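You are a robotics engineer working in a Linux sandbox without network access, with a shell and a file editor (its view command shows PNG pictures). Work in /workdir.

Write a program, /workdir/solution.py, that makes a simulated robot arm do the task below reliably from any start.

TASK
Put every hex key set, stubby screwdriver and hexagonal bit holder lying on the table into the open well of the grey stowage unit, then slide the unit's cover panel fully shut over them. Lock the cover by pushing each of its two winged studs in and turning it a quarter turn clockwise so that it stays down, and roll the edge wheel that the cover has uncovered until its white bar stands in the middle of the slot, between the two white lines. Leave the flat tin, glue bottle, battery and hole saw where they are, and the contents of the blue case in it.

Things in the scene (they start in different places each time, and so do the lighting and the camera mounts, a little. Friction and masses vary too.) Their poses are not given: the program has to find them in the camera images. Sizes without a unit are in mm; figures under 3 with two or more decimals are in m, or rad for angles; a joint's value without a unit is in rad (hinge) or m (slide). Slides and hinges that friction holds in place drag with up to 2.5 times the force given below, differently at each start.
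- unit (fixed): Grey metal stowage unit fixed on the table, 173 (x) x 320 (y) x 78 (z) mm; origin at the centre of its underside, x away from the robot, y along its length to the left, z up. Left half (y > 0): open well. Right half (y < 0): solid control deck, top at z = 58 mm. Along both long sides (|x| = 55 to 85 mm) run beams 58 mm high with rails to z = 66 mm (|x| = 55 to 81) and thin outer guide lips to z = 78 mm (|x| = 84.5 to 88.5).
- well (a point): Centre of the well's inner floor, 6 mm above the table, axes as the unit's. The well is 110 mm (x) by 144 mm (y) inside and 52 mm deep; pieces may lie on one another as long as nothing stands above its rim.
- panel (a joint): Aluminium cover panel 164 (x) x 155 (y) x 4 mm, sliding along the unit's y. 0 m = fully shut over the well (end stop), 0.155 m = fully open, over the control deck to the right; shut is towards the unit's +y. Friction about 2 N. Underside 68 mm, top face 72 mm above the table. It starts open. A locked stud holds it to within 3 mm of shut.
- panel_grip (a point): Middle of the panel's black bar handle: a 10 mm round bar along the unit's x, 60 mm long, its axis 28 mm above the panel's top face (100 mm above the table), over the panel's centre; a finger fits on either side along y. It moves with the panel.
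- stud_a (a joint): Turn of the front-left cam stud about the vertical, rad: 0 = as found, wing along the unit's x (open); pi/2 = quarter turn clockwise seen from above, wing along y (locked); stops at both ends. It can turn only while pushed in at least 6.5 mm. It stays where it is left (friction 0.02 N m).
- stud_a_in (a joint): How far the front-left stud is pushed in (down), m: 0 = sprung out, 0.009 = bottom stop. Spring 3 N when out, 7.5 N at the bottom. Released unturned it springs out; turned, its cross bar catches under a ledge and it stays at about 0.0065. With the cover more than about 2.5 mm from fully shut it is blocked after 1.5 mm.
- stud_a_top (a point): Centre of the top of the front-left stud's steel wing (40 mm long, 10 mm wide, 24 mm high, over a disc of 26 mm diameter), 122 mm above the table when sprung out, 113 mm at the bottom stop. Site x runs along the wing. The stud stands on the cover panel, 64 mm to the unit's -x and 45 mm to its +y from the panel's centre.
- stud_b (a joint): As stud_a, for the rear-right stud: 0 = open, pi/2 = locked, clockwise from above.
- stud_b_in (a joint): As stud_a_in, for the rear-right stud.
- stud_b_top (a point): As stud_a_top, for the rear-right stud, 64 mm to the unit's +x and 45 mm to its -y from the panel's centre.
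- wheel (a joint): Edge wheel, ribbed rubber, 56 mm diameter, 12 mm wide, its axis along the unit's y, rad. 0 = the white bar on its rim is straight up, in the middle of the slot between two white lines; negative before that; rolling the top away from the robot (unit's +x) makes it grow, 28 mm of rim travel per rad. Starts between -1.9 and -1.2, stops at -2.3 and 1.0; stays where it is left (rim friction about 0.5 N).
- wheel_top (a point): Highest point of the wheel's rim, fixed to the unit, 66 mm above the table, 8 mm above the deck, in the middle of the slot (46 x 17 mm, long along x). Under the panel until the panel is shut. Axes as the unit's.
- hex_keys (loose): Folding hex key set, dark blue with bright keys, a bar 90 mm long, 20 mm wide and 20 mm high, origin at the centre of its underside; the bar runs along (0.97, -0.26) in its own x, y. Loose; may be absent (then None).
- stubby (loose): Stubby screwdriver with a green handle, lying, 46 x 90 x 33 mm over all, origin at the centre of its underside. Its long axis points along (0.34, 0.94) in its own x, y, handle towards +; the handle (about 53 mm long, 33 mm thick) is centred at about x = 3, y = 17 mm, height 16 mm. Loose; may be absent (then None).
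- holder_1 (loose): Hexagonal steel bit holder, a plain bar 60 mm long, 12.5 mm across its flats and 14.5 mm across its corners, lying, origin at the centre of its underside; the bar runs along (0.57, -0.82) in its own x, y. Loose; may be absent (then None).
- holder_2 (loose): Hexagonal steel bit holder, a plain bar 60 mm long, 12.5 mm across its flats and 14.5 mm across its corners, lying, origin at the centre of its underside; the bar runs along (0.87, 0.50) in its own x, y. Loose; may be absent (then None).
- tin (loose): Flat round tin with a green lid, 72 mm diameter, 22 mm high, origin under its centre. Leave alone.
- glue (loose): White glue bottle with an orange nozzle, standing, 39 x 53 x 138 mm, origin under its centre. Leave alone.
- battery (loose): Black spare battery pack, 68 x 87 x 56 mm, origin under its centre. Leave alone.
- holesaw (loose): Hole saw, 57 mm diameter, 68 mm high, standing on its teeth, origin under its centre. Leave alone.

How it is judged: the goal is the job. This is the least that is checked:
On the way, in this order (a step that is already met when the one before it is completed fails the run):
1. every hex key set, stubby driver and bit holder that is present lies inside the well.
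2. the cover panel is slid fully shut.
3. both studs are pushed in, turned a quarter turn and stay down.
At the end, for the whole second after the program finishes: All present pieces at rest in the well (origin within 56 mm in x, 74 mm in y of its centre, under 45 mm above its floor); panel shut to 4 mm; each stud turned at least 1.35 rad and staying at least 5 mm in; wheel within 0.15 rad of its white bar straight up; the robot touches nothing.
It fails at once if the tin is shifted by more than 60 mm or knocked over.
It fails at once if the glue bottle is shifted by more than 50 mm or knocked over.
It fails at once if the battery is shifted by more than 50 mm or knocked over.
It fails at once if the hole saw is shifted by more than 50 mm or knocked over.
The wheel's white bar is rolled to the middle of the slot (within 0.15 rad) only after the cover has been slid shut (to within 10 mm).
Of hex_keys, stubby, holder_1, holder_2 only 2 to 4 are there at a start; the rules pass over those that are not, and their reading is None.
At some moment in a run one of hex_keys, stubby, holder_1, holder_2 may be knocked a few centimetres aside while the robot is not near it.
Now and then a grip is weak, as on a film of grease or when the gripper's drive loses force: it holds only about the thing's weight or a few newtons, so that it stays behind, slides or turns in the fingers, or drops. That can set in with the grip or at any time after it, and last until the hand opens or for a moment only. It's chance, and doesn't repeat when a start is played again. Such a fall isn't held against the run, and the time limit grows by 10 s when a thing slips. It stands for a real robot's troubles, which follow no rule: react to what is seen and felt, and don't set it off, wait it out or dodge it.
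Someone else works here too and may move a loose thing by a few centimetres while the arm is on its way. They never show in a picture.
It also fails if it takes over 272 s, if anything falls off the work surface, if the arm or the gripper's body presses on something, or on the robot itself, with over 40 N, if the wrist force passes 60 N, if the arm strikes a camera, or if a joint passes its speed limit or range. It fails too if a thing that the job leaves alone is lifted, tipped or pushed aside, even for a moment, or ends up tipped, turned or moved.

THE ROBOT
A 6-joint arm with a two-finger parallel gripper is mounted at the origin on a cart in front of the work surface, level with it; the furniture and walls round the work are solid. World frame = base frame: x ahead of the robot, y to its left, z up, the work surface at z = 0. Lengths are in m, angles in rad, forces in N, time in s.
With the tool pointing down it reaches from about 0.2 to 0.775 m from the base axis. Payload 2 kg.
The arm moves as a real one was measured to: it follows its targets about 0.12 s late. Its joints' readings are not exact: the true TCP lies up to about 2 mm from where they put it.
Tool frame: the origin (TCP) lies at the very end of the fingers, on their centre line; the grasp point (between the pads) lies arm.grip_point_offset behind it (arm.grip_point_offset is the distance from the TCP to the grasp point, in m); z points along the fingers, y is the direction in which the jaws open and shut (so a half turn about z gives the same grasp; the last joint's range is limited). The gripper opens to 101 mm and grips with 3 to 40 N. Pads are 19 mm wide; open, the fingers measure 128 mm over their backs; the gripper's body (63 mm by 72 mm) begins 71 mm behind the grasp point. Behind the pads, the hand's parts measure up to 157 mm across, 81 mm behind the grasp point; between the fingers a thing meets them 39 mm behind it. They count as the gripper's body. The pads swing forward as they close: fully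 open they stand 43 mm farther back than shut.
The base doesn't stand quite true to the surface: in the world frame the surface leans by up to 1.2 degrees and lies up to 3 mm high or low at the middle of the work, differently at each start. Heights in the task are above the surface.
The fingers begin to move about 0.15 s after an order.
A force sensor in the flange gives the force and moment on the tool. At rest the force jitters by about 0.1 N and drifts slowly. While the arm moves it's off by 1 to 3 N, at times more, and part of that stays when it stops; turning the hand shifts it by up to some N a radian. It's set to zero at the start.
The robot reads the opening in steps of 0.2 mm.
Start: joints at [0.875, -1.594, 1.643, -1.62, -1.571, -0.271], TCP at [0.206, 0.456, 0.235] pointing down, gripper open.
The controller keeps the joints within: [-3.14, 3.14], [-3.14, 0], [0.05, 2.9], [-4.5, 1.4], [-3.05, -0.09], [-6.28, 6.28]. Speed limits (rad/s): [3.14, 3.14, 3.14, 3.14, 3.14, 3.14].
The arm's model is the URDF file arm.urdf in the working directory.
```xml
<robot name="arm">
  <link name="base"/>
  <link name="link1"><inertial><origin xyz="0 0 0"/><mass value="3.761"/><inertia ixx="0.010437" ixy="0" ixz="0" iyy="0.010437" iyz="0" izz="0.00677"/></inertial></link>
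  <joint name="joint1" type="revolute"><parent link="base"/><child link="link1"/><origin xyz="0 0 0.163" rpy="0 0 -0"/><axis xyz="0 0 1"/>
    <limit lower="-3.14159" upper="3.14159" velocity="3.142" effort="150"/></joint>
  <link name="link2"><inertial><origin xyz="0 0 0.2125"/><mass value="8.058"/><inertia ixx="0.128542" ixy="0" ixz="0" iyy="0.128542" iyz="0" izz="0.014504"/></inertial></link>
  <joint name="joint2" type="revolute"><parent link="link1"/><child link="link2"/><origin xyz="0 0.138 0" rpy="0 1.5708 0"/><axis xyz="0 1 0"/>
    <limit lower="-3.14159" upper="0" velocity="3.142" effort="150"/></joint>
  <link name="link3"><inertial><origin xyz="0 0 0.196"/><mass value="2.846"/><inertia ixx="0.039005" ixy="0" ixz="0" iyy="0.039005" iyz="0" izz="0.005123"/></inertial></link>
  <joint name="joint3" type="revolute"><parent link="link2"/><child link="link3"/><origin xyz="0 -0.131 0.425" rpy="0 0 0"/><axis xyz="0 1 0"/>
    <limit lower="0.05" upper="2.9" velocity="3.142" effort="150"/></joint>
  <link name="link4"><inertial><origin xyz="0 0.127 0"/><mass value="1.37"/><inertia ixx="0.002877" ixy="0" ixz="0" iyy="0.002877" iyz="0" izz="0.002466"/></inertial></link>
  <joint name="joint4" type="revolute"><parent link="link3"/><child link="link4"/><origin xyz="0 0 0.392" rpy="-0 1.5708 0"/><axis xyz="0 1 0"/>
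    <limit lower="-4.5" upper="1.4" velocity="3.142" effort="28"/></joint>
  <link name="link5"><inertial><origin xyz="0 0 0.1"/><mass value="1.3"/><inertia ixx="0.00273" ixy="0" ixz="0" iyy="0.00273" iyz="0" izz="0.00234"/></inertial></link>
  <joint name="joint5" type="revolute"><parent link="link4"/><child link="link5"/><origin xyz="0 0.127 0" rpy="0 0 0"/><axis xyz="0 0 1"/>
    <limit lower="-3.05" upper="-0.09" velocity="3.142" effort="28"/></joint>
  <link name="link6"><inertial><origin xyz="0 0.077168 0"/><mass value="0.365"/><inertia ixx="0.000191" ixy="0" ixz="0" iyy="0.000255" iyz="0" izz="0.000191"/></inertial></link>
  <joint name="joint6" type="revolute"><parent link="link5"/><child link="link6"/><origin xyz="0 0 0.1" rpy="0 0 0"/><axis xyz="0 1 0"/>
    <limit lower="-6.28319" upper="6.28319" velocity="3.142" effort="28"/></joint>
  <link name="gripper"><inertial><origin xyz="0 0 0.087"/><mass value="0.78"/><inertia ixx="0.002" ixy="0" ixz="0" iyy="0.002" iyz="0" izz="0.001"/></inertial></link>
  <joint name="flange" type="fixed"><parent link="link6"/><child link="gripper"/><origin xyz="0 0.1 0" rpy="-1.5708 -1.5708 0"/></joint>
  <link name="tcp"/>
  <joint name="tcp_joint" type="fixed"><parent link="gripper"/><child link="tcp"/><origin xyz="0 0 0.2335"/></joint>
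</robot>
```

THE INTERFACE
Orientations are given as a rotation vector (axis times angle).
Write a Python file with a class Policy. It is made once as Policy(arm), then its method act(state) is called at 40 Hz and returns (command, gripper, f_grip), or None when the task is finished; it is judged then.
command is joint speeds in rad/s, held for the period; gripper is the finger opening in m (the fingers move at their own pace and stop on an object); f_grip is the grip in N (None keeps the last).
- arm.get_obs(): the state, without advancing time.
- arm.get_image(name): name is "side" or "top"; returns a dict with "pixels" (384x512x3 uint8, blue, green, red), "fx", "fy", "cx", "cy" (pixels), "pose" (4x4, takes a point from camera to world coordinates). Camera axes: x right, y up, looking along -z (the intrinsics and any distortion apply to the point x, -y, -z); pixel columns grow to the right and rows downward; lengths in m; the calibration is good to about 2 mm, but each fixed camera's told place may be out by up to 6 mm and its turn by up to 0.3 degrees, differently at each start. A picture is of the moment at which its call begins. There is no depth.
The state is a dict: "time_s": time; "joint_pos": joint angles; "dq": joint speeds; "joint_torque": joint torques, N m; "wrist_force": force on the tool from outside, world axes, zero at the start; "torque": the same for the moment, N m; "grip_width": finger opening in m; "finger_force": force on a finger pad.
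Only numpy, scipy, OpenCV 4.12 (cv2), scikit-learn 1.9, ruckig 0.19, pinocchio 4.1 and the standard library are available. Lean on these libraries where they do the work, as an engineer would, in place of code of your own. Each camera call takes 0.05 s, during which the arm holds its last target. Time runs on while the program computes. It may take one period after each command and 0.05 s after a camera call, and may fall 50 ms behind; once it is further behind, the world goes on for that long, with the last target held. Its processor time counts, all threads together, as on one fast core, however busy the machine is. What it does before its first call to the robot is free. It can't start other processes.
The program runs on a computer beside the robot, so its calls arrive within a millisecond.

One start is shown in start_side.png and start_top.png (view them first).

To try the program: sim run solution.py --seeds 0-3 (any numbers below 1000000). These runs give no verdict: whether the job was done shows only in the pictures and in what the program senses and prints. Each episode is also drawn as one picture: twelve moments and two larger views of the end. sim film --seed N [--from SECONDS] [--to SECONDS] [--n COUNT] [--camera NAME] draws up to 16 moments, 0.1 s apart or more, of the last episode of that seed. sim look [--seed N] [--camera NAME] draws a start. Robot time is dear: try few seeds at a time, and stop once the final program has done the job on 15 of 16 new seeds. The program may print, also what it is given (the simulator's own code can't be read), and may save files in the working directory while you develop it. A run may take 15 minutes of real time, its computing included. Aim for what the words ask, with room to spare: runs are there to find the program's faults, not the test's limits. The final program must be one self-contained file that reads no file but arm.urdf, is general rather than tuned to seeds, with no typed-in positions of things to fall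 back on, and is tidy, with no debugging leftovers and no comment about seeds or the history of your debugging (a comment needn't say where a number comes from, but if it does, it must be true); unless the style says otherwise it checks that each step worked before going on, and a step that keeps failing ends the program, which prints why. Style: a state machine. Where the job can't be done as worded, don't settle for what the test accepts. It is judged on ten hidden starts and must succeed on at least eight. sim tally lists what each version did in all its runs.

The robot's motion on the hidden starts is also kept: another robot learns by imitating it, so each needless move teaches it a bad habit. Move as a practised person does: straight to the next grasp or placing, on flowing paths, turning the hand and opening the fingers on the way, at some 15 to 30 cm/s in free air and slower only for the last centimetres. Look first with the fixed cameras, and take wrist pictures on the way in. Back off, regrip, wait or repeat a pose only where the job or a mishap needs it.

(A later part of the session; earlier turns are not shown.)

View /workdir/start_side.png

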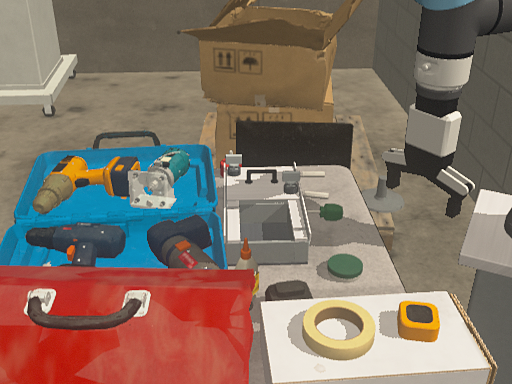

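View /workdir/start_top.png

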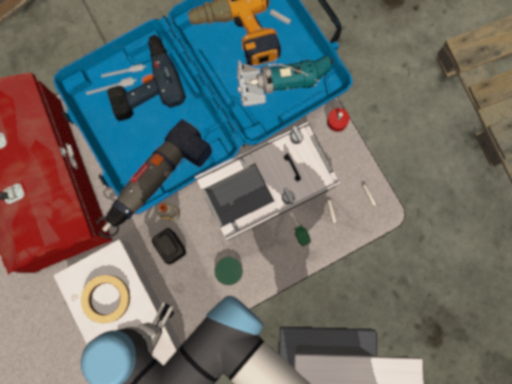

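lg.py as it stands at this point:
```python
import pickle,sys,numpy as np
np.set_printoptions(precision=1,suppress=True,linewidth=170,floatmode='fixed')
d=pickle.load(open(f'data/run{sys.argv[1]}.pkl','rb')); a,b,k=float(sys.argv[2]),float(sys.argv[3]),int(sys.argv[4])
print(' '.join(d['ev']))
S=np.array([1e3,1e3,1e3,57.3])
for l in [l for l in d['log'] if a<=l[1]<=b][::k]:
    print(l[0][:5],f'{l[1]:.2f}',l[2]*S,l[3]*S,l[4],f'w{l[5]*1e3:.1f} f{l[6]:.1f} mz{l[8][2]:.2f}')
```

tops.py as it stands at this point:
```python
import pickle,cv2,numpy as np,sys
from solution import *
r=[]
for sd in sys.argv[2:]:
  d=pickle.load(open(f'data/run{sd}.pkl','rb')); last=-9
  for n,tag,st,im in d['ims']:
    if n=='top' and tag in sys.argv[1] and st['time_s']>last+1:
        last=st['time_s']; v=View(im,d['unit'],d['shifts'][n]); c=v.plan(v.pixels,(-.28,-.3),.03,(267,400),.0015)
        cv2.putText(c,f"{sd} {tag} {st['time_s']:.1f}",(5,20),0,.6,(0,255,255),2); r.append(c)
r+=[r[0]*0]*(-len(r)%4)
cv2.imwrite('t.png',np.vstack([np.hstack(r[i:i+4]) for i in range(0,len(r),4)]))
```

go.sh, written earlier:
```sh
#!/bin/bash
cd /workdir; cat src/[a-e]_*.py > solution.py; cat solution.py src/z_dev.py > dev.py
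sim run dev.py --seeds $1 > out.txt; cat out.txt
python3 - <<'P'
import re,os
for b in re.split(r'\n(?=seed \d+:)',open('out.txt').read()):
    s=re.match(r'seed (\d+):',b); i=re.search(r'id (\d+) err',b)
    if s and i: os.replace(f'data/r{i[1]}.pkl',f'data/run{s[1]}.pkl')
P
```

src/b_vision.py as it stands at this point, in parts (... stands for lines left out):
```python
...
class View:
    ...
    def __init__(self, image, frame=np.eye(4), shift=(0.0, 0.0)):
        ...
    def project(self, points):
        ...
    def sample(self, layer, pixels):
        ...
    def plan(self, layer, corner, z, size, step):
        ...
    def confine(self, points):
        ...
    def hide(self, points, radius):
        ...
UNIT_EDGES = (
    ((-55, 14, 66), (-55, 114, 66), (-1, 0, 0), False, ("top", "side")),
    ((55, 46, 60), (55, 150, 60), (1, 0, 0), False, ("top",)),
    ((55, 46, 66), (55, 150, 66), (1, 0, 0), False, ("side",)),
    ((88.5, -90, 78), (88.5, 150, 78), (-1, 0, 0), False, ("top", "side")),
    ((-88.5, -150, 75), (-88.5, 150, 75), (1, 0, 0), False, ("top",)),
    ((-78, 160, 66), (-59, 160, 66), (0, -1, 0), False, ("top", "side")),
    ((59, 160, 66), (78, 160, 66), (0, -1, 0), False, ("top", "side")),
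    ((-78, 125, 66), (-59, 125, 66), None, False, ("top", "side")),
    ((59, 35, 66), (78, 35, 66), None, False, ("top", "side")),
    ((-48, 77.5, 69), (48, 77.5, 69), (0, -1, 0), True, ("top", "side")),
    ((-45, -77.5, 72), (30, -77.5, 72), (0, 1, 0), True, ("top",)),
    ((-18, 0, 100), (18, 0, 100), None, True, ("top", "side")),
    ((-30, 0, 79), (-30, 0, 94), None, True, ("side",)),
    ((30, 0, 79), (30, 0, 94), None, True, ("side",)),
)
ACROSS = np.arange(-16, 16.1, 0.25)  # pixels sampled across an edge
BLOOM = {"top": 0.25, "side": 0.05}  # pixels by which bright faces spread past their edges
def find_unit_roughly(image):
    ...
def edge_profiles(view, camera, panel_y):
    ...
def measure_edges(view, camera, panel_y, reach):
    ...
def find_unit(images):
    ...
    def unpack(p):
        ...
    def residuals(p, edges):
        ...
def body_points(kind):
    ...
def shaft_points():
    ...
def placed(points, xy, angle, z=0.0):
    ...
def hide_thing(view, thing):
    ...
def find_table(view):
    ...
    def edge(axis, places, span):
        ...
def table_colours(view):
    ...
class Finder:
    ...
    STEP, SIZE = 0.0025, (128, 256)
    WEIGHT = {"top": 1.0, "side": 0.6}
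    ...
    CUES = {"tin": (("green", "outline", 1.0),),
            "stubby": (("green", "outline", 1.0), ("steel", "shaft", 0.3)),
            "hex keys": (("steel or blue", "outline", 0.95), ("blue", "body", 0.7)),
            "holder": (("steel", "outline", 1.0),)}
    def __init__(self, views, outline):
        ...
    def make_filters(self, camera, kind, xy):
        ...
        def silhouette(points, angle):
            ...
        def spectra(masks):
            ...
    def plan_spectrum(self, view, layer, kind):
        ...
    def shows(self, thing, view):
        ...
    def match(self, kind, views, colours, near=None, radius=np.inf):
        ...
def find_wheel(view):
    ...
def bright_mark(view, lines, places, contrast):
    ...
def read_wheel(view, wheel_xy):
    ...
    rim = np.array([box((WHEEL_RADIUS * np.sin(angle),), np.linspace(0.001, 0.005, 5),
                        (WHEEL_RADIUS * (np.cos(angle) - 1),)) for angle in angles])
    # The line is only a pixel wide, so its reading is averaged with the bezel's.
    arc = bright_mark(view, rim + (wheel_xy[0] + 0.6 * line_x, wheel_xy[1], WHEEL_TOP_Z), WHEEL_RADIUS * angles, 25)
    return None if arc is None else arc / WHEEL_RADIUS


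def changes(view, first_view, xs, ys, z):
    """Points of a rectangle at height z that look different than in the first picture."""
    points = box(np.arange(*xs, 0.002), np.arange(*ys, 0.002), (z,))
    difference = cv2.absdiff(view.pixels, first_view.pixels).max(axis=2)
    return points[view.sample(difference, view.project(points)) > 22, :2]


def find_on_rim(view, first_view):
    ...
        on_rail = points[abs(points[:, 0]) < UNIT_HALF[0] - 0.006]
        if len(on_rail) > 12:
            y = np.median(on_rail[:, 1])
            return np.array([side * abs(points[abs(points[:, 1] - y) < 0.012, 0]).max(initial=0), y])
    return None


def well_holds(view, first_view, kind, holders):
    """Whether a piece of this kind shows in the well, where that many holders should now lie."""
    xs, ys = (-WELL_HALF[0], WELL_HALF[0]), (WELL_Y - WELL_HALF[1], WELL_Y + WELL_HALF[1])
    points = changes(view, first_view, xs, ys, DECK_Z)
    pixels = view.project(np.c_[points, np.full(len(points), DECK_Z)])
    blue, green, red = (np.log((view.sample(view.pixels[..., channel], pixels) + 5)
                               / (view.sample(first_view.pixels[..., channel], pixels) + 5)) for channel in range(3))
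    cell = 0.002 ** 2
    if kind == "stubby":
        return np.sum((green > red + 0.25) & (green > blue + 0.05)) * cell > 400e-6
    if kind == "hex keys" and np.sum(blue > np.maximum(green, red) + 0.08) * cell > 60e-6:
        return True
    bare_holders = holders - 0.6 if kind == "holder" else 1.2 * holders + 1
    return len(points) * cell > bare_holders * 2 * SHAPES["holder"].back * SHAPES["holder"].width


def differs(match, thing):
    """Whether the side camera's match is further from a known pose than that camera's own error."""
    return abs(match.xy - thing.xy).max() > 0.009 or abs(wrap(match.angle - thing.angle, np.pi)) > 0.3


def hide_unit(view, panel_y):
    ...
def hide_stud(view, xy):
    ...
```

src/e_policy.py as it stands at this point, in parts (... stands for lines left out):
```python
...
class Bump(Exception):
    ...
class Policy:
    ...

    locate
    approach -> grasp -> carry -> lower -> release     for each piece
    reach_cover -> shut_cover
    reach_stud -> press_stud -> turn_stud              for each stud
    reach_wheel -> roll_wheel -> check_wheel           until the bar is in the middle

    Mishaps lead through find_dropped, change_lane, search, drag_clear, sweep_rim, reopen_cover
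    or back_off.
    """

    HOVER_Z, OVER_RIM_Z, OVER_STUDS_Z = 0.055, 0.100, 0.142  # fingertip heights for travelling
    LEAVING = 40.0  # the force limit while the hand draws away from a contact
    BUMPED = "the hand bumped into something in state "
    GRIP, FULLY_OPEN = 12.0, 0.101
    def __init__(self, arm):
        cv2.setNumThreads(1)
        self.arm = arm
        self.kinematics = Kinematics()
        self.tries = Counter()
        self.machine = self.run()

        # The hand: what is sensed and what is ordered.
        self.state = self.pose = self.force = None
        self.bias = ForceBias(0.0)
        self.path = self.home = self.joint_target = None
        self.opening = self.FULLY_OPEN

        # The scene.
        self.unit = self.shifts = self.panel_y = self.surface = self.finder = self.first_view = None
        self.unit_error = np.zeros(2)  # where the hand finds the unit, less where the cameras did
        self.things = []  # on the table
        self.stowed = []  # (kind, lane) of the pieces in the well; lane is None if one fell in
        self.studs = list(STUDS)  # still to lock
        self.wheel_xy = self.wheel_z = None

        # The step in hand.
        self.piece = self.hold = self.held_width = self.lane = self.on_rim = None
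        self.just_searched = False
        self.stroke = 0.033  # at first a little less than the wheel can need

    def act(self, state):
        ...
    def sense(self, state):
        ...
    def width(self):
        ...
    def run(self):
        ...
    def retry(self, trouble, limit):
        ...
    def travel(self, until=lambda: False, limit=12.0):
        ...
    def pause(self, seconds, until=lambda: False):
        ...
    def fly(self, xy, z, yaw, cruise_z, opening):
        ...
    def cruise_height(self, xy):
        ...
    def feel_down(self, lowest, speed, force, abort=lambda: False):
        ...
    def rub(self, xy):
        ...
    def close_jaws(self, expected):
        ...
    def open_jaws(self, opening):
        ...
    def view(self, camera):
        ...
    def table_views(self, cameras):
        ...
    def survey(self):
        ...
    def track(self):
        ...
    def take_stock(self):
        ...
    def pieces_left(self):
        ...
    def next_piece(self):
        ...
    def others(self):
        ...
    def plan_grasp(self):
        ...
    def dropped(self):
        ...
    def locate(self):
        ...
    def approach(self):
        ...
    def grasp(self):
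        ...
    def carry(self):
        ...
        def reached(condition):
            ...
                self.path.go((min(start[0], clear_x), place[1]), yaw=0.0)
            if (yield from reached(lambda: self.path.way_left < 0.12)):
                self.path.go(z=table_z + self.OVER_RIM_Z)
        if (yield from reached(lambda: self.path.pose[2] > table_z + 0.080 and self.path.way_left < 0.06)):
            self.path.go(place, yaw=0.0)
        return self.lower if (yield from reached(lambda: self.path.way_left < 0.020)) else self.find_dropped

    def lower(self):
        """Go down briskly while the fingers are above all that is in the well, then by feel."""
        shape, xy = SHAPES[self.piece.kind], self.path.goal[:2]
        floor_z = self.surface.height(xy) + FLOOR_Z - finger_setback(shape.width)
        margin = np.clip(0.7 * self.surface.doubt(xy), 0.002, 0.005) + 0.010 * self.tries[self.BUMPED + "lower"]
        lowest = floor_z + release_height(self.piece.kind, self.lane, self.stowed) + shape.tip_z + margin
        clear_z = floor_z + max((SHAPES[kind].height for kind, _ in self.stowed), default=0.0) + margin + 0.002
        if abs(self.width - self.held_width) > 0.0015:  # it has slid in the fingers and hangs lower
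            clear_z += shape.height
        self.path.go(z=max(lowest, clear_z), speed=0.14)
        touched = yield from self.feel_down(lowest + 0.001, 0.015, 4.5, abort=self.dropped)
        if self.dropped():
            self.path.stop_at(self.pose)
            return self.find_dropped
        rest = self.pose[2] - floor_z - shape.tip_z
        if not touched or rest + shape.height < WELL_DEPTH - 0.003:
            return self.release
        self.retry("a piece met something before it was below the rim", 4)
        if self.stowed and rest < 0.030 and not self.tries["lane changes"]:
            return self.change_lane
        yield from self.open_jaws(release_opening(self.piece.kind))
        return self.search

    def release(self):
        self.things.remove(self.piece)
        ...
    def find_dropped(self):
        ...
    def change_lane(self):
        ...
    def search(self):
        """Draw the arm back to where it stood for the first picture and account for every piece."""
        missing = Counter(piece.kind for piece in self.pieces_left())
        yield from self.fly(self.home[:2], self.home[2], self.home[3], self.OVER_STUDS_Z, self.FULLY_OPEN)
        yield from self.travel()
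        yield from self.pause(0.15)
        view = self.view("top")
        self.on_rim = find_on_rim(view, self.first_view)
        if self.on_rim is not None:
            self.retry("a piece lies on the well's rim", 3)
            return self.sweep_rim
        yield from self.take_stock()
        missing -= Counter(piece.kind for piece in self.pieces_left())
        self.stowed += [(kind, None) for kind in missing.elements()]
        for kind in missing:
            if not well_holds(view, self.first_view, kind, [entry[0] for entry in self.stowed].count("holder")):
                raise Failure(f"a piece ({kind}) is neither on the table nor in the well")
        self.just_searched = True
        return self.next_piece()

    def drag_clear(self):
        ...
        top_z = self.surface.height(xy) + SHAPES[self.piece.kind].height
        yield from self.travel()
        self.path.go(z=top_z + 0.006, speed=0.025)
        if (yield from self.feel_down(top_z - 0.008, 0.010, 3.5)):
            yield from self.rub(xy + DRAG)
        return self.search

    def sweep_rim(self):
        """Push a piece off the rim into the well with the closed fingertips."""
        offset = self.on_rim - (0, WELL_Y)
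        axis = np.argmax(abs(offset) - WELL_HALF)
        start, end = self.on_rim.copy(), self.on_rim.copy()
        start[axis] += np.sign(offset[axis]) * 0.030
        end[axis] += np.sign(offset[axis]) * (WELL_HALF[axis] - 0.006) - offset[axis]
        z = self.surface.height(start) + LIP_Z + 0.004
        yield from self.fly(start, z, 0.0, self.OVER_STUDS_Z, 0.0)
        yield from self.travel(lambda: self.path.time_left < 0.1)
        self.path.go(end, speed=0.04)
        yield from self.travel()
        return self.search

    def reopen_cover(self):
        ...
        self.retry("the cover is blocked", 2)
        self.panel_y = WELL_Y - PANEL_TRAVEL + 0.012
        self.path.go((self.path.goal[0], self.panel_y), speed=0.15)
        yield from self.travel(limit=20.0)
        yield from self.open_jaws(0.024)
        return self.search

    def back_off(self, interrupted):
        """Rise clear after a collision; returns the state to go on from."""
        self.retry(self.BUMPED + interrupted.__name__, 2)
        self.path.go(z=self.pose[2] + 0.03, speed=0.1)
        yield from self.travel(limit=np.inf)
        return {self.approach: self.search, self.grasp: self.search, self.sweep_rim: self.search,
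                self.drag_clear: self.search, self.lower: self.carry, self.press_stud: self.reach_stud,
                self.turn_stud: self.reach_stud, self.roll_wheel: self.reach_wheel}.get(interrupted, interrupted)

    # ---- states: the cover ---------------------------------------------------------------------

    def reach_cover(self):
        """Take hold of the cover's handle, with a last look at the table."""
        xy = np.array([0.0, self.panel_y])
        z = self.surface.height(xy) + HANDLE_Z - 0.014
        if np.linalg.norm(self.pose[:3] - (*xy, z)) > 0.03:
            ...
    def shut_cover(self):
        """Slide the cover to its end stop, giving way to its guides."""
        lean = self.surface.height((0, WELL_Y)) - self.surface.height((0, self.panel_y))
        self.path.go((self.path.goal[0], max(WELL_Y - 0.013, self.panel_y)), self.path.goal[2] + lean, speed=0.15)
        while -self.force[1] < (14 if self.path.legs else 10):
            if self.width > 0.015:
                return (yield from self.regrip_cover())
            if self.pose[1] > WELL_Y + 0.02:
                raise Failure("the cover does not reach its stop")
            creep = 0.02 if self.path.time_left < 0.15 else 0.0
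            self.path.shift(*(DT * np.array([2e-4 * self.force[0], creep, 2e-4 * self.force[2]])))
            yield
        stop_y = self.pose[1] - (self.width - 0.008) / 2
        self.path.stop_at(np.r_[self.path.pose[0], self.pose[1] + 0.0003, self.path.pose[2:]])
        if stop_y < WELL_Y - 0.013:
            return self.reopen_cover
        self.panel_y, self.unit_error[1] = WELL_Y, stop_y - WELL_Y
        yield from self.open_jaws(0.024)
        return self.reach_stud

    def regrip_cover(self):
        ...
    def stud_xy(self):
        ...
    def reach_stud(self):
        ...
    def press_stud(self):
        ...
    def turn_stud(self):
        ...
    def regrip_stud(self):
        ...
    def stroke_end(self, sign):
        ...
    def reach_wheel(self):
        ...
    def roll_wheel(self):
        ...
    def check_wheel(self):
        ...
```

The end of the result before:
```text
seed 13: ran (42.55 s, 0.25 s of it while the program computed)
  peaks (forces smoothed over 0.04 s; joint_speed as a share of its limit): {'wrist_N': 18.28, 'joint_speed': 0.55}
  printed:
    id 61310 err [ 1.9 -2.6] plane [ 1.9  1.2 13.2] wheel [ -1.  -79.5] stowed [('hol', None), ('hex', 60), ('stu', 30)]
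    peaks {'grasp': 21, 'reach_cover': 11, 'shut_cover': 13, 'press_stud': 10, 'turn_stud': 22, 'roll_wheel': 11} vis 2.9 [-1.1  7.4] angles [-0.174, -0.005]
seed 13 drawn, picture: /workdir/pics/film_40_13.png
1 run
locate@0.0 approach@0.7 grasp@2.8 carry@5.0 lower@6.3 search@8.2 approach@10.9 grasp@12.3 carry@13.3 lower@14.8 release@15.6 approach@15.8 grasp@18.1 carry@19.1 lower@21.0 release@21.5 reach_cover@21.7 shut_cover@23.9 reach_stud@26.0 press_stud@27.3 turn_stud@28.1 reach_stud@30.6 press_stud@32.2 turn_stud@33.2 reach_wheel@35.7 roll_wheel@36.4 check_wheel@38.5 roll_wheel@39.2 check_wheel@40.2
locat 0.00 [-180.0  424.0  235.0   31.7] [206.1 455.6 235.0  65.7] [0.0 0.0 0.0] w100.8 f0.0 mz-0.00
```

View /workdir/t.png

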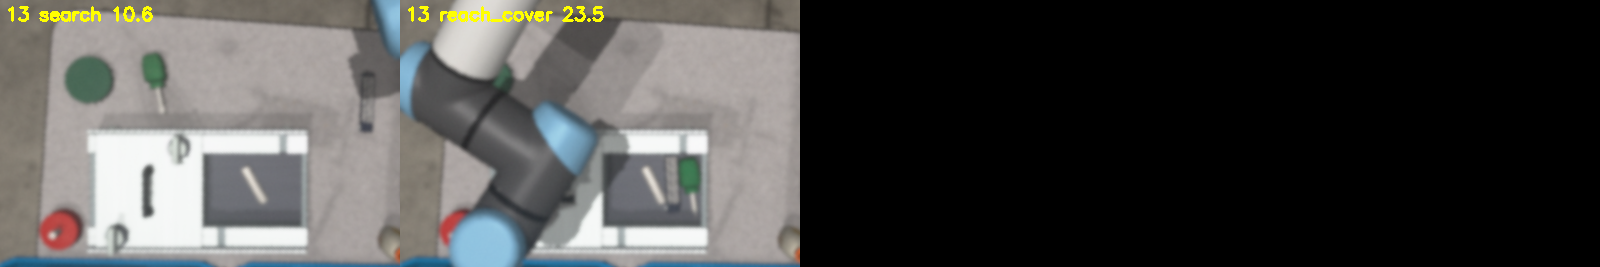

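```bash
cd /workdir; cat > inject.py <<'E'
N=Counter(); STOP=False
def inject(s,r): return r
_lw=_P.lower
def lower(s):
    if s.piece.kind=='hex keys' and not N['r']:
        N['r']=1; s.path.go((-.078,.085)); yield from s.travel(); s.path.go(z=s.surface.height((-.07,.08))+.086,speed=.03); yield from s.travel()
        yield from s.open_jaws(.03); yield from s.pause(.3); return s.search
    return (yield from _lw(s))
_P.lower=lower
_se=_P.sense
def sense(s,st):
    _se(s,st)
    if s.tag=='shut_cover' and not N['b'] and s.pose[1]>0: N['b']=1; s.force=s.force-(0,15,0)
_P.sense=sense
E
./go.sh 17; python3 lg.py 17 0 0 1
cat > inject.py <<'E'
N=Counter(); STOP=False
def inject(s,r): return r
_cl=choose_lane
def choose_lane(k,st):
    if k[0]=='stubby' and not N['l']:
        N['l']=1; i=[a for a,b in st].index('hex keys'); l=st[i][1]; st[i]=('hex keys',.07); return l
    return _cl(k,st)
E
./go.sh 15; python3 lg.py 15 0 0 1; python3 tops.py search,reach_cover 17 15
```

View /workdir/t.png

```text
seed 17: ran (53.08 s, 0.12 s of it while the program computed)
  peaks (forces smoothed over 0.04 s; joint_speed as a share of its limit): {'wrist_N': 46.52, 'joint_speed': 0.22}; upsets: ['holder_1 knocked at 41.5 s']
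  printed:
    33.0 s: the cover is blocked
    33.0 s: the hand bumped into something in state reopen_cover
    33.5 s: the cover is blocked
    37.1 s: a piece lies on the well's rim
    40.2 s: the hand bumped into something in state sweep_rim
    42.9 s: a piece lies on the well's rim
    46.0 s: the hand bumped into something in state sweep_rim
    48.7 s: a piece lies on the well's rim
    Giving up at 51.8 s: the hand bumped into something in state sweep_rim (3 times)
    id 7499 err [0. 0.] plane [ 2.5 12.3 10.8] wheel None stowed [('hol', -25), ('hol', 20), ('hex', None), ('stu', -5)]
    peaks {'grasp': 18, 'reach_cover': 12, 'back_off': 27, 'sweep_rim': 10} vis 4.8 [10.1  3.7] angles []
seed 17 drawn, picture: /workdir/pics/film_41_17.png
1 run
locate@0.0 approach@0.6 grasp@2.4 carry@4.6 lower@6.0 release@6.8 approach@7.1 grasp@9.8 carry@12.1 lower@14.5 release@16.1 approach@16.3 grasp@18.5 carry@19.5 lower@20.9 search@22.8 approach@25.3 grasp@26.7 carry@27.7 lower@29.1 release@29.9 reach_cover@30.1 shut_cover@32.2 reopen_cover@33.0 back_off@33.0 reopen_cover@33.5 search@34.6 sweep_rim@37.1 back_off@40.2 search@40.8 sweep_rim@42.9 back_off@46.0 search@46.5 sweep_rim@48.7 back_off@51.8
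locat 0.00 [-227.5  355.3  235.0   38.1] [206.1 455.6 235.0  65.7] [0.0 0.0 0.0] w100.8 f0.0 mz-0.00
seed 15: ran (46.39 s, 0.42 s of it while the program computed)
  peaks (forces smoothed over 0.04 s; joint_speed as a share of its limit): {'wrist_N': 18.79, 'joint_speed': 0.55}; upsets: ['holder_1 knocked at 41.8 s']
  printed:
    id 47581 err [ 2.1 -4.1] plane [-0.2 16.6  9.7] wheel [ -1. -79.] stowed [('hol', -25), ('hol', 20), ('hex', 70), ('stu', -5)]
    peaks {'grasp': 15, 'release': 13, 'reach_cover': 12, 'shut_cover': 15, 'press_stud': 9, 'turn_stud': 22, 'roll_wheel': 13} vis -1.2 [10.9  1.1] angles [0.016]
seed 15 drawn, picture: /workdir/pics/film_42_15.png
1 run
locate@0.0 approach@0.9 grasp@3.0 carry@5.1 lower@6.6 release@7.4 approach@7.7 grasp@9.9 carry@11.0 lower@12.8 release@14.4 approach@14.6 grasp@17.3 carry@18.4 lower@20.5 release@21.4 approach@21.6 grasp@23.5 carry@24.6 lower@26.2 release@26.9 reach_cover@27.1 shut_cover@29.4 reach_stud@31.4 press_stud@32.7 turn_stud@33.5 reach_stud@36.0 press_stud@37.6 turn_stud@38.6 reach_wheel@41.1 roll_wheel@41.8 check_wheel@44.0
locat 0.00 [-222.8  402.5  235.0   35.7] [206.1 455.6 235.0  65.7] [0.0 0.0 0.0] w100.8 f0.0 mz-0.00
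```

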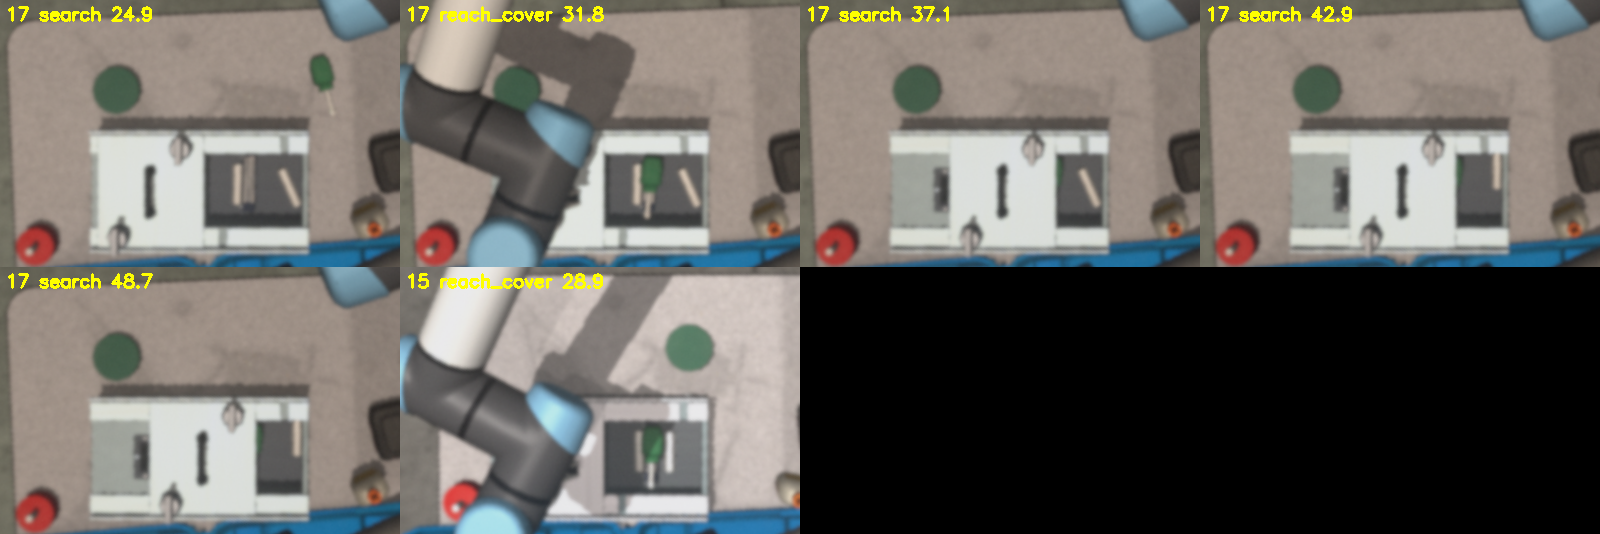

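```bash
cd /workdir; python3 - <<'E'
import re
s=open('src/b_vision.py').read()
a=s.index('def changes('); b=s.index('def differs')
s=s[:a]+'''def well_holds(view, first_view, kind, holders):
    """Whether a piece of this kind has appeared in the well, where that many holders should now lie."""
    step = 0.002
    opening = box(*(np.arange(-half, half, step) for half in WELL_HALF), (DECK_Z,)) + (0, WELL_Y, 0)
    now, before = (np.array([v.sample(v.pixels[..., channel], v.project(opening)) for channel in range(3)])
                   for v in (view, first_view))
    changed = abs(now - before).max(axis=0) > 22
    blue, green, red = np.log((now + 5) / (before + 5))[:, changed]
    if kind == "stubby":
        return np.sum((green > red + 0.25) & (green > blue + 0.05)) * step ** 2 > 400e-6
    if kind == "hex keys" and np.sum(blue > np.maximum(green, red) + 0.08) * step ** 2 > 60e-6:
        return True
    least = holders - 0.6 if kind == "holder" else 1.2 * holders + 1  # in holders' areas
    return changed.sum() * step ** 2 > least * 2 * SHAPES["holder"].back * SHAPES["holder"].width


'''+s[b:]
open('src/b_vision.py','w').write(s)
s=open('src/e_policy.py').read()
a=s.index('    def sweep_rim'); b=s.index('    def back_off')
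s=s[:a]+'''    def ease_cover(self):
        """Draw the blocked cover back a little, so that what is in its way can settle."""
        self.retry("the cover is blocked", 2)
        yield from self.pause(0.3)
        self.panel_y = max(self.pose[1] - 0.025, WELL_Y - PANEL_TRAVEL + 0.012)
        self.path.go((self.path.goal[0], self.panel_y), speed=0.06)
        yield from self.travel(limit=self.LEAVING)
        yield from self.pause(0.3)
        return self.shut_cover

'''+s[b:]
s=s.replace("self.reopen_cover","self.ease_cover").replace("drag_clear, sweep_rim, reopen_cover\n    or back_off","drag_clear, ease_cover or back_off")
s=s.replace('''        self.on_rim = find_on_rim(view, self.first_view)
        if self.on_rim is not None:
            self.retry("a piece lies on the well's rim", 3)
            return self.sweep_rim
''','').replace(" = self.on_rim = None"," = None")
a=s.index('        return {self.approach: self.search'); b=s.index('    # ---- states: the cover')
s=s[:a]+'''        return {self.approach: self.search, self.grasp: self.search, self.drag_clear: self.search,
                self.lower: self.carry, self.change_lane: self.carry, self.ease_cover: self.reach_cover,
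                self.press_stud: self.reach_stud, self.turn_stud: self.reach_stud,
                self.roll_wheel: self.reach_wheel}.get(interrupted, interrupted)

'''+s[b:]
a=s.index('    def lower(self)'); b=s.index('        self.retry("a piece met something')
s=s[:a]+'''    def lower(self):
        """Go down briskly while the fingers are above all that is in the well, then by feel."""
        shape, xy = SHAPES[self.piece.kind], self.path.goal[:2]
        doubt = self.surface.doubt(xy)
        floor_z = self.surface.height(xy) + FLOOR_Z - finger_setback(shape.width) + shape.tip_z
        tallest = max((SHAPES[kind].height for kind, _ in self.stowed), default=0.0)
        has_slid = abs(self.width - self.held_width) > 0.0015  # then it hangs lower
        clear = max(tallest - shape.tip_z, 0.0) + 0.7 * doubt + 0.001 + has_slid * shape.height
        lowest = release_height(self.piece.kind, self.lane, []) + 0.012 * self.tries[self.BUMPED + "lower"]
        self.path.go(z=floor_z + max(lowest, clear), speed=0.14)
        touched = yield from self.feel_down(floor_z + (lowest or -doubt - 0.002), 0.013, 4.0, abort=self.dropped)
        if self.dropped():
            self.path.stop_at(self.pose)
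            return self.find_dropped
        rest = self.pose[2] - floor_z
        if touched and not self.stowed and not has_slid and abs(rest) < doubt:
            self.surface.learn(xy, self.surface.height(xy) + rest)
        if not touched or rest + shape.height < WELL_DEPTH - 0.002:
            return self.release
'''+s[b:]
s=s.replace("max(WELL_Y - 0.013, self.panel_y)), self.path.goal[2] + lean, speed=0.15)","max(WELL_Y - 0.013, self.panel_y)), self.path.goal[2] + lean,\n                     speed=0.04 if self.tries[\"the cover is blocked\"] else 0.15)")
open('src/e_policy.py','w').write(s)
E
cat >> inject.py <<'E'
_se=_P.sense
def sense(s,st):
    _se(s,st)
    if s.tag=='shut_cover' and not N['b'] and s.pose[1]>0: N['b']=1; s.force=s.force-(0,15,0)
_P.sense=sense
E
./go.sh 15; python3 lg.py 15 0 0 1
cat > inject.py <<'E'
STOP=False
def inject(s,r): return r
E
./go.sh 20-23 | grep -v drawn;  python3 tops.py search,reach_cover 15 20 21 22 23
```

View /workdir/t.png

```text
seed 15: ran (52.66 s, 0.31 s of it while the program computed)
  peaks (forces smoothed over 0.04 s; joint_speed as a share of its limit): {'wrist_N': 19.38, 'joint_speed': 0.55}; upsets: ['holder_1 knocked at 48.1 s']
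  printed:
    25.7 s: a piece slipped from the fingers
    33.4 s: the cover is blocked
    id 47581 err [ 2.1 -4.2] plane [-0.5 15.5  9.6] wheel [ -1. -79.] stowed [('hol', -25), ('hol', 20), ('hex', 70), ('stu', -5)]
    peaks {'grasp': 16, 'release': 23, 'reach_cover': 12, 'shut_cover': 22, 'press_stud': 10, 'turn_stud': 23, 'roll_wheel': 13} vis -1.2 [10.9  1.1] angles [0.017]
seed 15 drawn, picture: /workdir/pics/film_43_15.png
1 run
locate@0.0 approach@0.8 grasp@2.9 carry@5.0 lower@6.5 release@7.7 approach@7.9 grasp@10.2 carry@11.2 lower@13.1 release@14.8 approach@15.1 grasp@17.8 carry@18.8 lower@21.0 release@22.1 approach@22.3 grasp@24.2 carry@25.3 find_dropped@25.7 approach@26.3 grasp@26.7 carry@27.8 lower@29.3 release@30.2 reach_cover@30.4 shut_cover@32.6 shut_cover@34.6 reach_stud@37.7 press_stud@39.0 turn_stud@39.9 reach_stud@42.4 press_stud@44.0 turn_stud@44.9 reach_wheel@47.4 roll_wheel@48.1 check_wheel@50.3
locat 0.00 [-222.8  402.5  235.0   35.7] [206.1 455.6 235.0  65.7] [0.0 0.0 0.0] w100.8 f0.0 mz-0.00
seed 20: ran (41.63 s, 0.43 s of it while the program computed)
  peaks (forces smoothed over 0.04 s; joint_speed as a share of its limit): {'wrist_N': 22.34, 'joint_speed': 0.56}
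  printed:
    id 95039 err [1.6 3.9] plane [  3.1  10.1 -11.7] wheel [  0.  -80.5] stowed [('hol', -25), ('hex', -5), ('stu', 25)]
    peaks {'grasp': 15, 'release': 11, 'reach_cover': 26, 'shut_cover': 20, 'press_stud': 10, 'turn_stud': 22, 'roll_wheel': 11} vis 3.1 [ 12.8 -12.9] angles [-0.106, -0.006]
seed 21: ran (35.11 s, 0.43 s of it while the program computed)
  peaks (forces smoothed over 0.04 s; joint_speed as a share of its limit): {'wrist_N': 18.97, 'joint_speed': 0.55}
  printed:
    id 40982 err [ 1.1 -4.9] plane [ 2.5 -6.1 11.5] wheel [ -1.5 -80. ] stowed [('hex', -20), ('stu', 25)]
    peaks {'grasp': 19, 'release': 12, 'reach_cover': 11, 'shut_cover': 15, 'press_stud': 9, 'turn_stud': 22, 'roll_wheel': 11} vis 2.1 [0.7 4.4] angles [-0.317, 0.004]
seed 22: ran (51.49 s, 0.44 s of it while the program computed)
  peaks (forces smoothed over 0.04 s; joint_speed as a share of its limit): {'wrist_N': 20.42, 'joint_speed': 0.56}
  printed:
    id 36820 err [ 3.6 -1.9] plane [ 0.3 -3.3  2.2] wheel [ -1.  -80.5] stowed [('hol', -25), ('hol', 20), ('hex', -5), ('stu', 25)]
    peaks {'grasp': 23, 'release': 12, 'reach_cover': 11, 'shut_cover': 15, 'press_stud': 11, 'turn_stud': 24, 'roll_wheel': 11} vis 2.3 [3.9 5.5] angles [-0.279, 0.021]
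seed 23: ran (43.03 s, 0.42 s of it while the program computed)
  peaks (forces smoothed over 0.04 s; joint_speed as a share of its limit): {'wrist_N': 19.35, 'joint_speed': 0.56}
  printed:
    id 31857 err [2.9 1.1] plane [ 5.4  6.4 -7.7] wheel [ -1. -79.] stowed [('hol', -25), ('hex', -5), ('stu', 25)]
    peaks {'grasp': 14, 'release': 12, 'reach_cover': 9, 'shut_cover': 15, 'press_stud': 12, 'turn_stud': 22, 'roll_wheel': 12} vis 3.4 [ 8.9 -5.6] angles [-0.229, 0.006]
4 run
```

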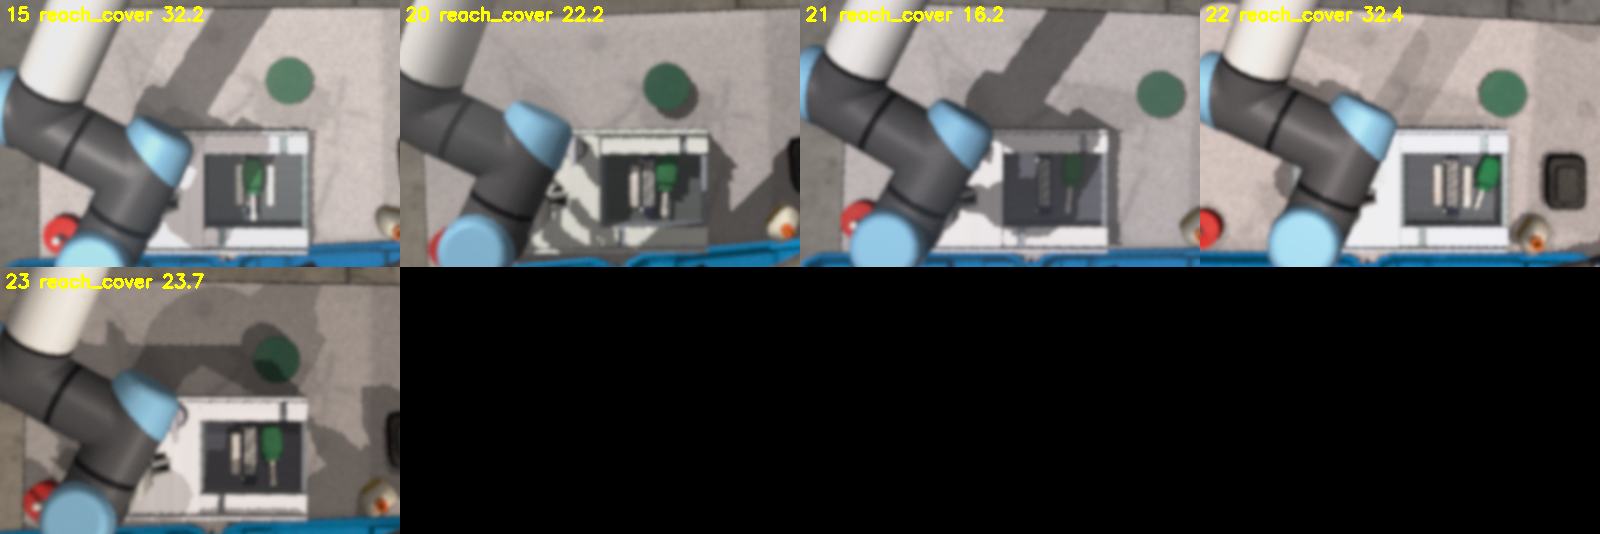

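```bash
cd /workdir; python3 lg.py 15 29.8 30.4 2|tail -n +2; python3 lg.py 15 25.2 27.0 5|tail -n +2; python3 lg.py 20 22.0 23.1 3|tail -n +2; python3 lg.py 22 0 0 1;  python3 - <<'E'
import pickle,numpy as np
d=pickle.load(open('data/run22.pkl','rb')); L=d['log']
t=np.array([l[1] for l in L]); P=np.array([l[3][:3] for l in L]); v=np.linalg.norm(np.diff(P,axis=0),axis=1)/np.diff(t)
print('max speed',v.max(),'path',np.linalg.norm(np.diff(P,axis=0),axis=1).sum())
import cv2
im=np.full((600,1800,3),255,np.uint8)
for y,c,k in((v*1000,(0,0,200),1.2),(P[1:,2]*1000,(200,0,0),2)):
    cv2.polylines(im,[np.c_[t[1:]*35,580-y*k].astype(np.int32)],False,c)
for g in(100,200,300): cv2.line(im,(0,580-int(g*1.2)),(1800,580-int(g*1.2)),(200,200,200))
cv2.imwrite('t.png',im)
E
```

View /workdir/t.png

```text
lower 29.81 [-18.0  75.0  48.2   0.0] [-18.0  75.0  66.4   0.0] [-0.2  0.4 -0.1] w32.2 f11.4 mz-0.03
lower 29.86 [-18.0  75.0  41.3   0.0] [-18.0  75.0  59.6   0.0] [ 0.7 -0.4 -0.1] w32.2 f11.4 mz-0.03
lower 29.91 [-18.0  75.0  34.7   0.0] [-18.0  75.0  52.8   0.0] [ 0.7 -0.5 -0.3] w32.2 f11.4 mz-0.03
lower 29.96 [-18.0  75.0  29.2   0.0] [-18.0  75.0  45.9   0.0] [-0.2  1.2 -0.4] w32.2 f11.4 mz-0.04
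lower 30.01 [-18.0  75.0  25.5   0.0] [-18.0  75.0  39.3   0.0] [ 1.1 -0.1  0.2] w32.2 f11.4 mz-0.04
lower 30.06 [-18.0  75.0  23.8   0.0] [-18.1  75.0  33.4  -0.0] [ 0.7 -0.4 -0.9] w32.2 f11.4 mz-0.03
lower 30.11 [-18.0  75.0  23.1   0.0] [-18.2  75.0  28.8  -0.0] [ 0.4 -0.4 -0.5] w32.2 f11.4 mz-0.04
lower 30.16 [-18.0  75.0  22.4   0.0] [-18.3  75.1  25.8  -0.0] [-0.0 -0.1  1.5] w32.2 f11.7 mz-0.04
relea 30.21 [-18.0  75.0  25.2   0.0] [-17.7  74.8  25.0  -0.0] [-5.7  0.1 22.0] w32.2 f11.2 mz-0.06
relea 30.26 [-18.0  75.0  25.2   0.0] [-17.5  74.7  25.1  -0.0] [-2.7 -0.2 12.5] w32.2 f10.0 mz-0.05
relea 30.36 [-18.0  75.0  25.2   0.0] [-17.8  74.9  25.3  -0.0] [0.4 0.1 0.7] w34.2 f0.0 mz-0.05
grasp 25.21 [-167.5  230.9    1.6   12.3] [-167.5  230.8    1.6   12.3] [ 0.1 -0.7  0.5] w35.8 f0.1 mz-0.04
carry 25.33 [-167.5  230.9    2.1   12.3] [-167.3  230.9    1.8   12.3] [-0.4 -0.0  3.6] w32.6 f10.3 mz-0.03
carry 25.46 [-167.5  230.9   10.3   12.3] [-167.6  230.9    2.5   12.3] [ 0.7  0.0 -0.7] w32.0 f8.2 mz-0.03
carry 25.58 [-167.5  230.9   32.0   12.3] [-167.8  230.9   10.7   12.3] [ 0.0 -0.5 -0.7] w32.2 f2.4 mz-0.02
find_ 25.71 [-167.5  230.9   61.2   12.3] [-167.6  230.9   31.1   12.3] [-0.8 -1.5 -1.8] w25.0 f0.0 mz-0.02
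find_ 25.83 [-167.5  230.9   85.2   12.3] [-167.2  230.9   58.9   12.3] [-0.3 -0.9 -0.2] w1.0 f0.0 mz-0.03
find_ 25.96 [-167.5  230.9   96.0   12.3] [-167.0  230.9   82.6   12.3] [ 0.2 -0.0 -0.1] w11.6 f0.0 mz-0.02
find_ 26.08 [-167.5  230.9   97.2   12.3] [-167.1  230.9   94.4   12.3] [-0.1  0.6  0.7] w27.4 f0.0 mz-0.03
find_ 26.21 [-167.5  230.9   97.2   12.3] [-167.4  230.9   96.9   12.3] [-0.2 -0.3 -0.3] w43.2 f0.0 mz-0.02
appro 26.38 [-167.5  230.9   96.2   12.3] [-167.5  230.9   97.2   12.3] [ 0.1 -0.2 -0.5] w62.8 f0.0 mz-0.03
appro 26.51 [-167.5  230.9   82.3   12.3] [-167.4  230.9   95.4   12.3] [-0.1 -0.6  0.8] w63.0 f0.0 mz-0.03
appro 26.68 [-167.5  230.9   62.0   12.3] [-167.4  230.9   79.1   12.3] [ 0.3 -0.5  0.8] w63.0 f0.0 mz-0.03
grasp 26.81 [-167.5  230.9   53.1   12.3] [-167.5  230.9   63.9   12.3] [ 0.5 -0.6 -0.8] w63.0 f0.0 mz-0.03
grasp 26.93 [-167.5  230.9   40.8   12.3] [-167.5  230.9   53.6   12.3] [0.0 0.2 0.4] w63.0 f0.0 mz-0.03
reach 22.01 [ -0.0 -74.7 104.8   0.0] [ -0.2 -70.7 121.2  -0.0] [-0.2 -2.0  1.4] w42.0 f0.0 mz0.08
reach 22.08 [ -0.0 -74.7  95.9   0.0] [  0.0 -73.7 112.4  -0.0] [ 0.7 -0.9  1.0] w42.0 f0.0 mz0.09
reach 22.16 [ -0.0 -74.7  91.0   0.0] [ -0.0 -74.5 102.9  -0.0] [0.3 0.8 1.0] w42.0 f0.0 mz0.09
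reach 22.23 [ -0.0 -74.7  89.9   0.0] [ -0.2 -74.6  95.4  -0.0] [-0.6 -0.1 -0.3] w42.0 f0.0 mz0.08
reach 22.41 [ -0.0 -74.7  89.9   0.0] [ -0.1 -74.7  90.2  -0.0] [ 0.3 -0.1 -0.1] w37.0 f0.0 mz0.08
reach 22.48 [ -0.0 -74.7  89.9   0.0] [ -0.0 -74.7  90.0  -0.0] [ 0.3 -0.3 -0.1] w27.4 f0.0 mz0.07
reach 22.56 [ -0.0 -74.7  89.9   0.0] [ -0.0 -74.7  89.9  -0.0] [-0.2  8.0  6.3] w18.0 f3.4 mz0.08
reach 22.63 [ -0.0 -74.7  90.5   0.0] [  0.1 -72.7  90.3   0.1] [-5.4 18.6 13.8] w11.4 f9.4 mz0.11
reach 22.71 [ -0.0 -74.7  90.8   0.0] [  0.1 -72.2  90.5   0.1] [-4.5 18.8  9.6] w10.2 f9.5 mz0.10
reach 22.78 [ -0.0 -74.7  90.8   0.0] [  0.0 -71.9  90.7   0.1] [-3.1 18.9  6.7] w9.4 f9.8 mz0.08
shut_ 22.86 [ -0.0 -74.2  90.9   0.0] [  0.1 -71.8  90.7   0.1] [-2.6 18.6  5.6] w9.4 f9.9 mz0.07
shut_ 22.93 [ -0.1 -70.9  90.9   0.0] [  0.1 -71.7  90.7   0.1] [-1.9 16.9  4.7] w9.4 f9.9 mz0.07
shut_ 23.01 [ -0.1 -62.9  90.8   0.0] [  0.1 -71.1  90.8   0.1] [ 0.3  4.7 -0.2] w9.2 f10.2 mz0.08
shut_ 23.08 [ -0.0 -52.2  90.6   0.0] [  0.0 -68.4  90.8  -0.0] [ 3.2 -6.8 -4.1] w9.2 f10.7 mz0.11
locate@0.0 approach@0.9 grasp@3.1 carry@5.2 lower@6.8 release@8.2 approach@8.5 grasp@11.0 carry@12.6 lower@14.8 release@16.8 approach@17.0 grasp@18.7 carry@19.7 lower@21.1 release@22.2 approach@22.4 grasp@25.4 carry@26.4 lower@29.2 release@30.2 reach_cover@30.4 shut_cover@32.8 reach_stud@35.0 press_stud@36.3 turn_stud@37.1 reach_stud@39.6 press_stud@41.2 turn_stud@42.1 reach_wheel@44.6 roll_wheel@45.3 check_wheel@47.4 roll_wheel@48.1 check_wheel@49.1
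locat 0.00 [-196.8  333.4  235.0   32.5] [206.1 455.6 235.0  65.7] [0.0 0.0 0.0] w100.8 f0.0 mz-0.00
max speed 0.6313444190630426 path 5.644980257391936
```

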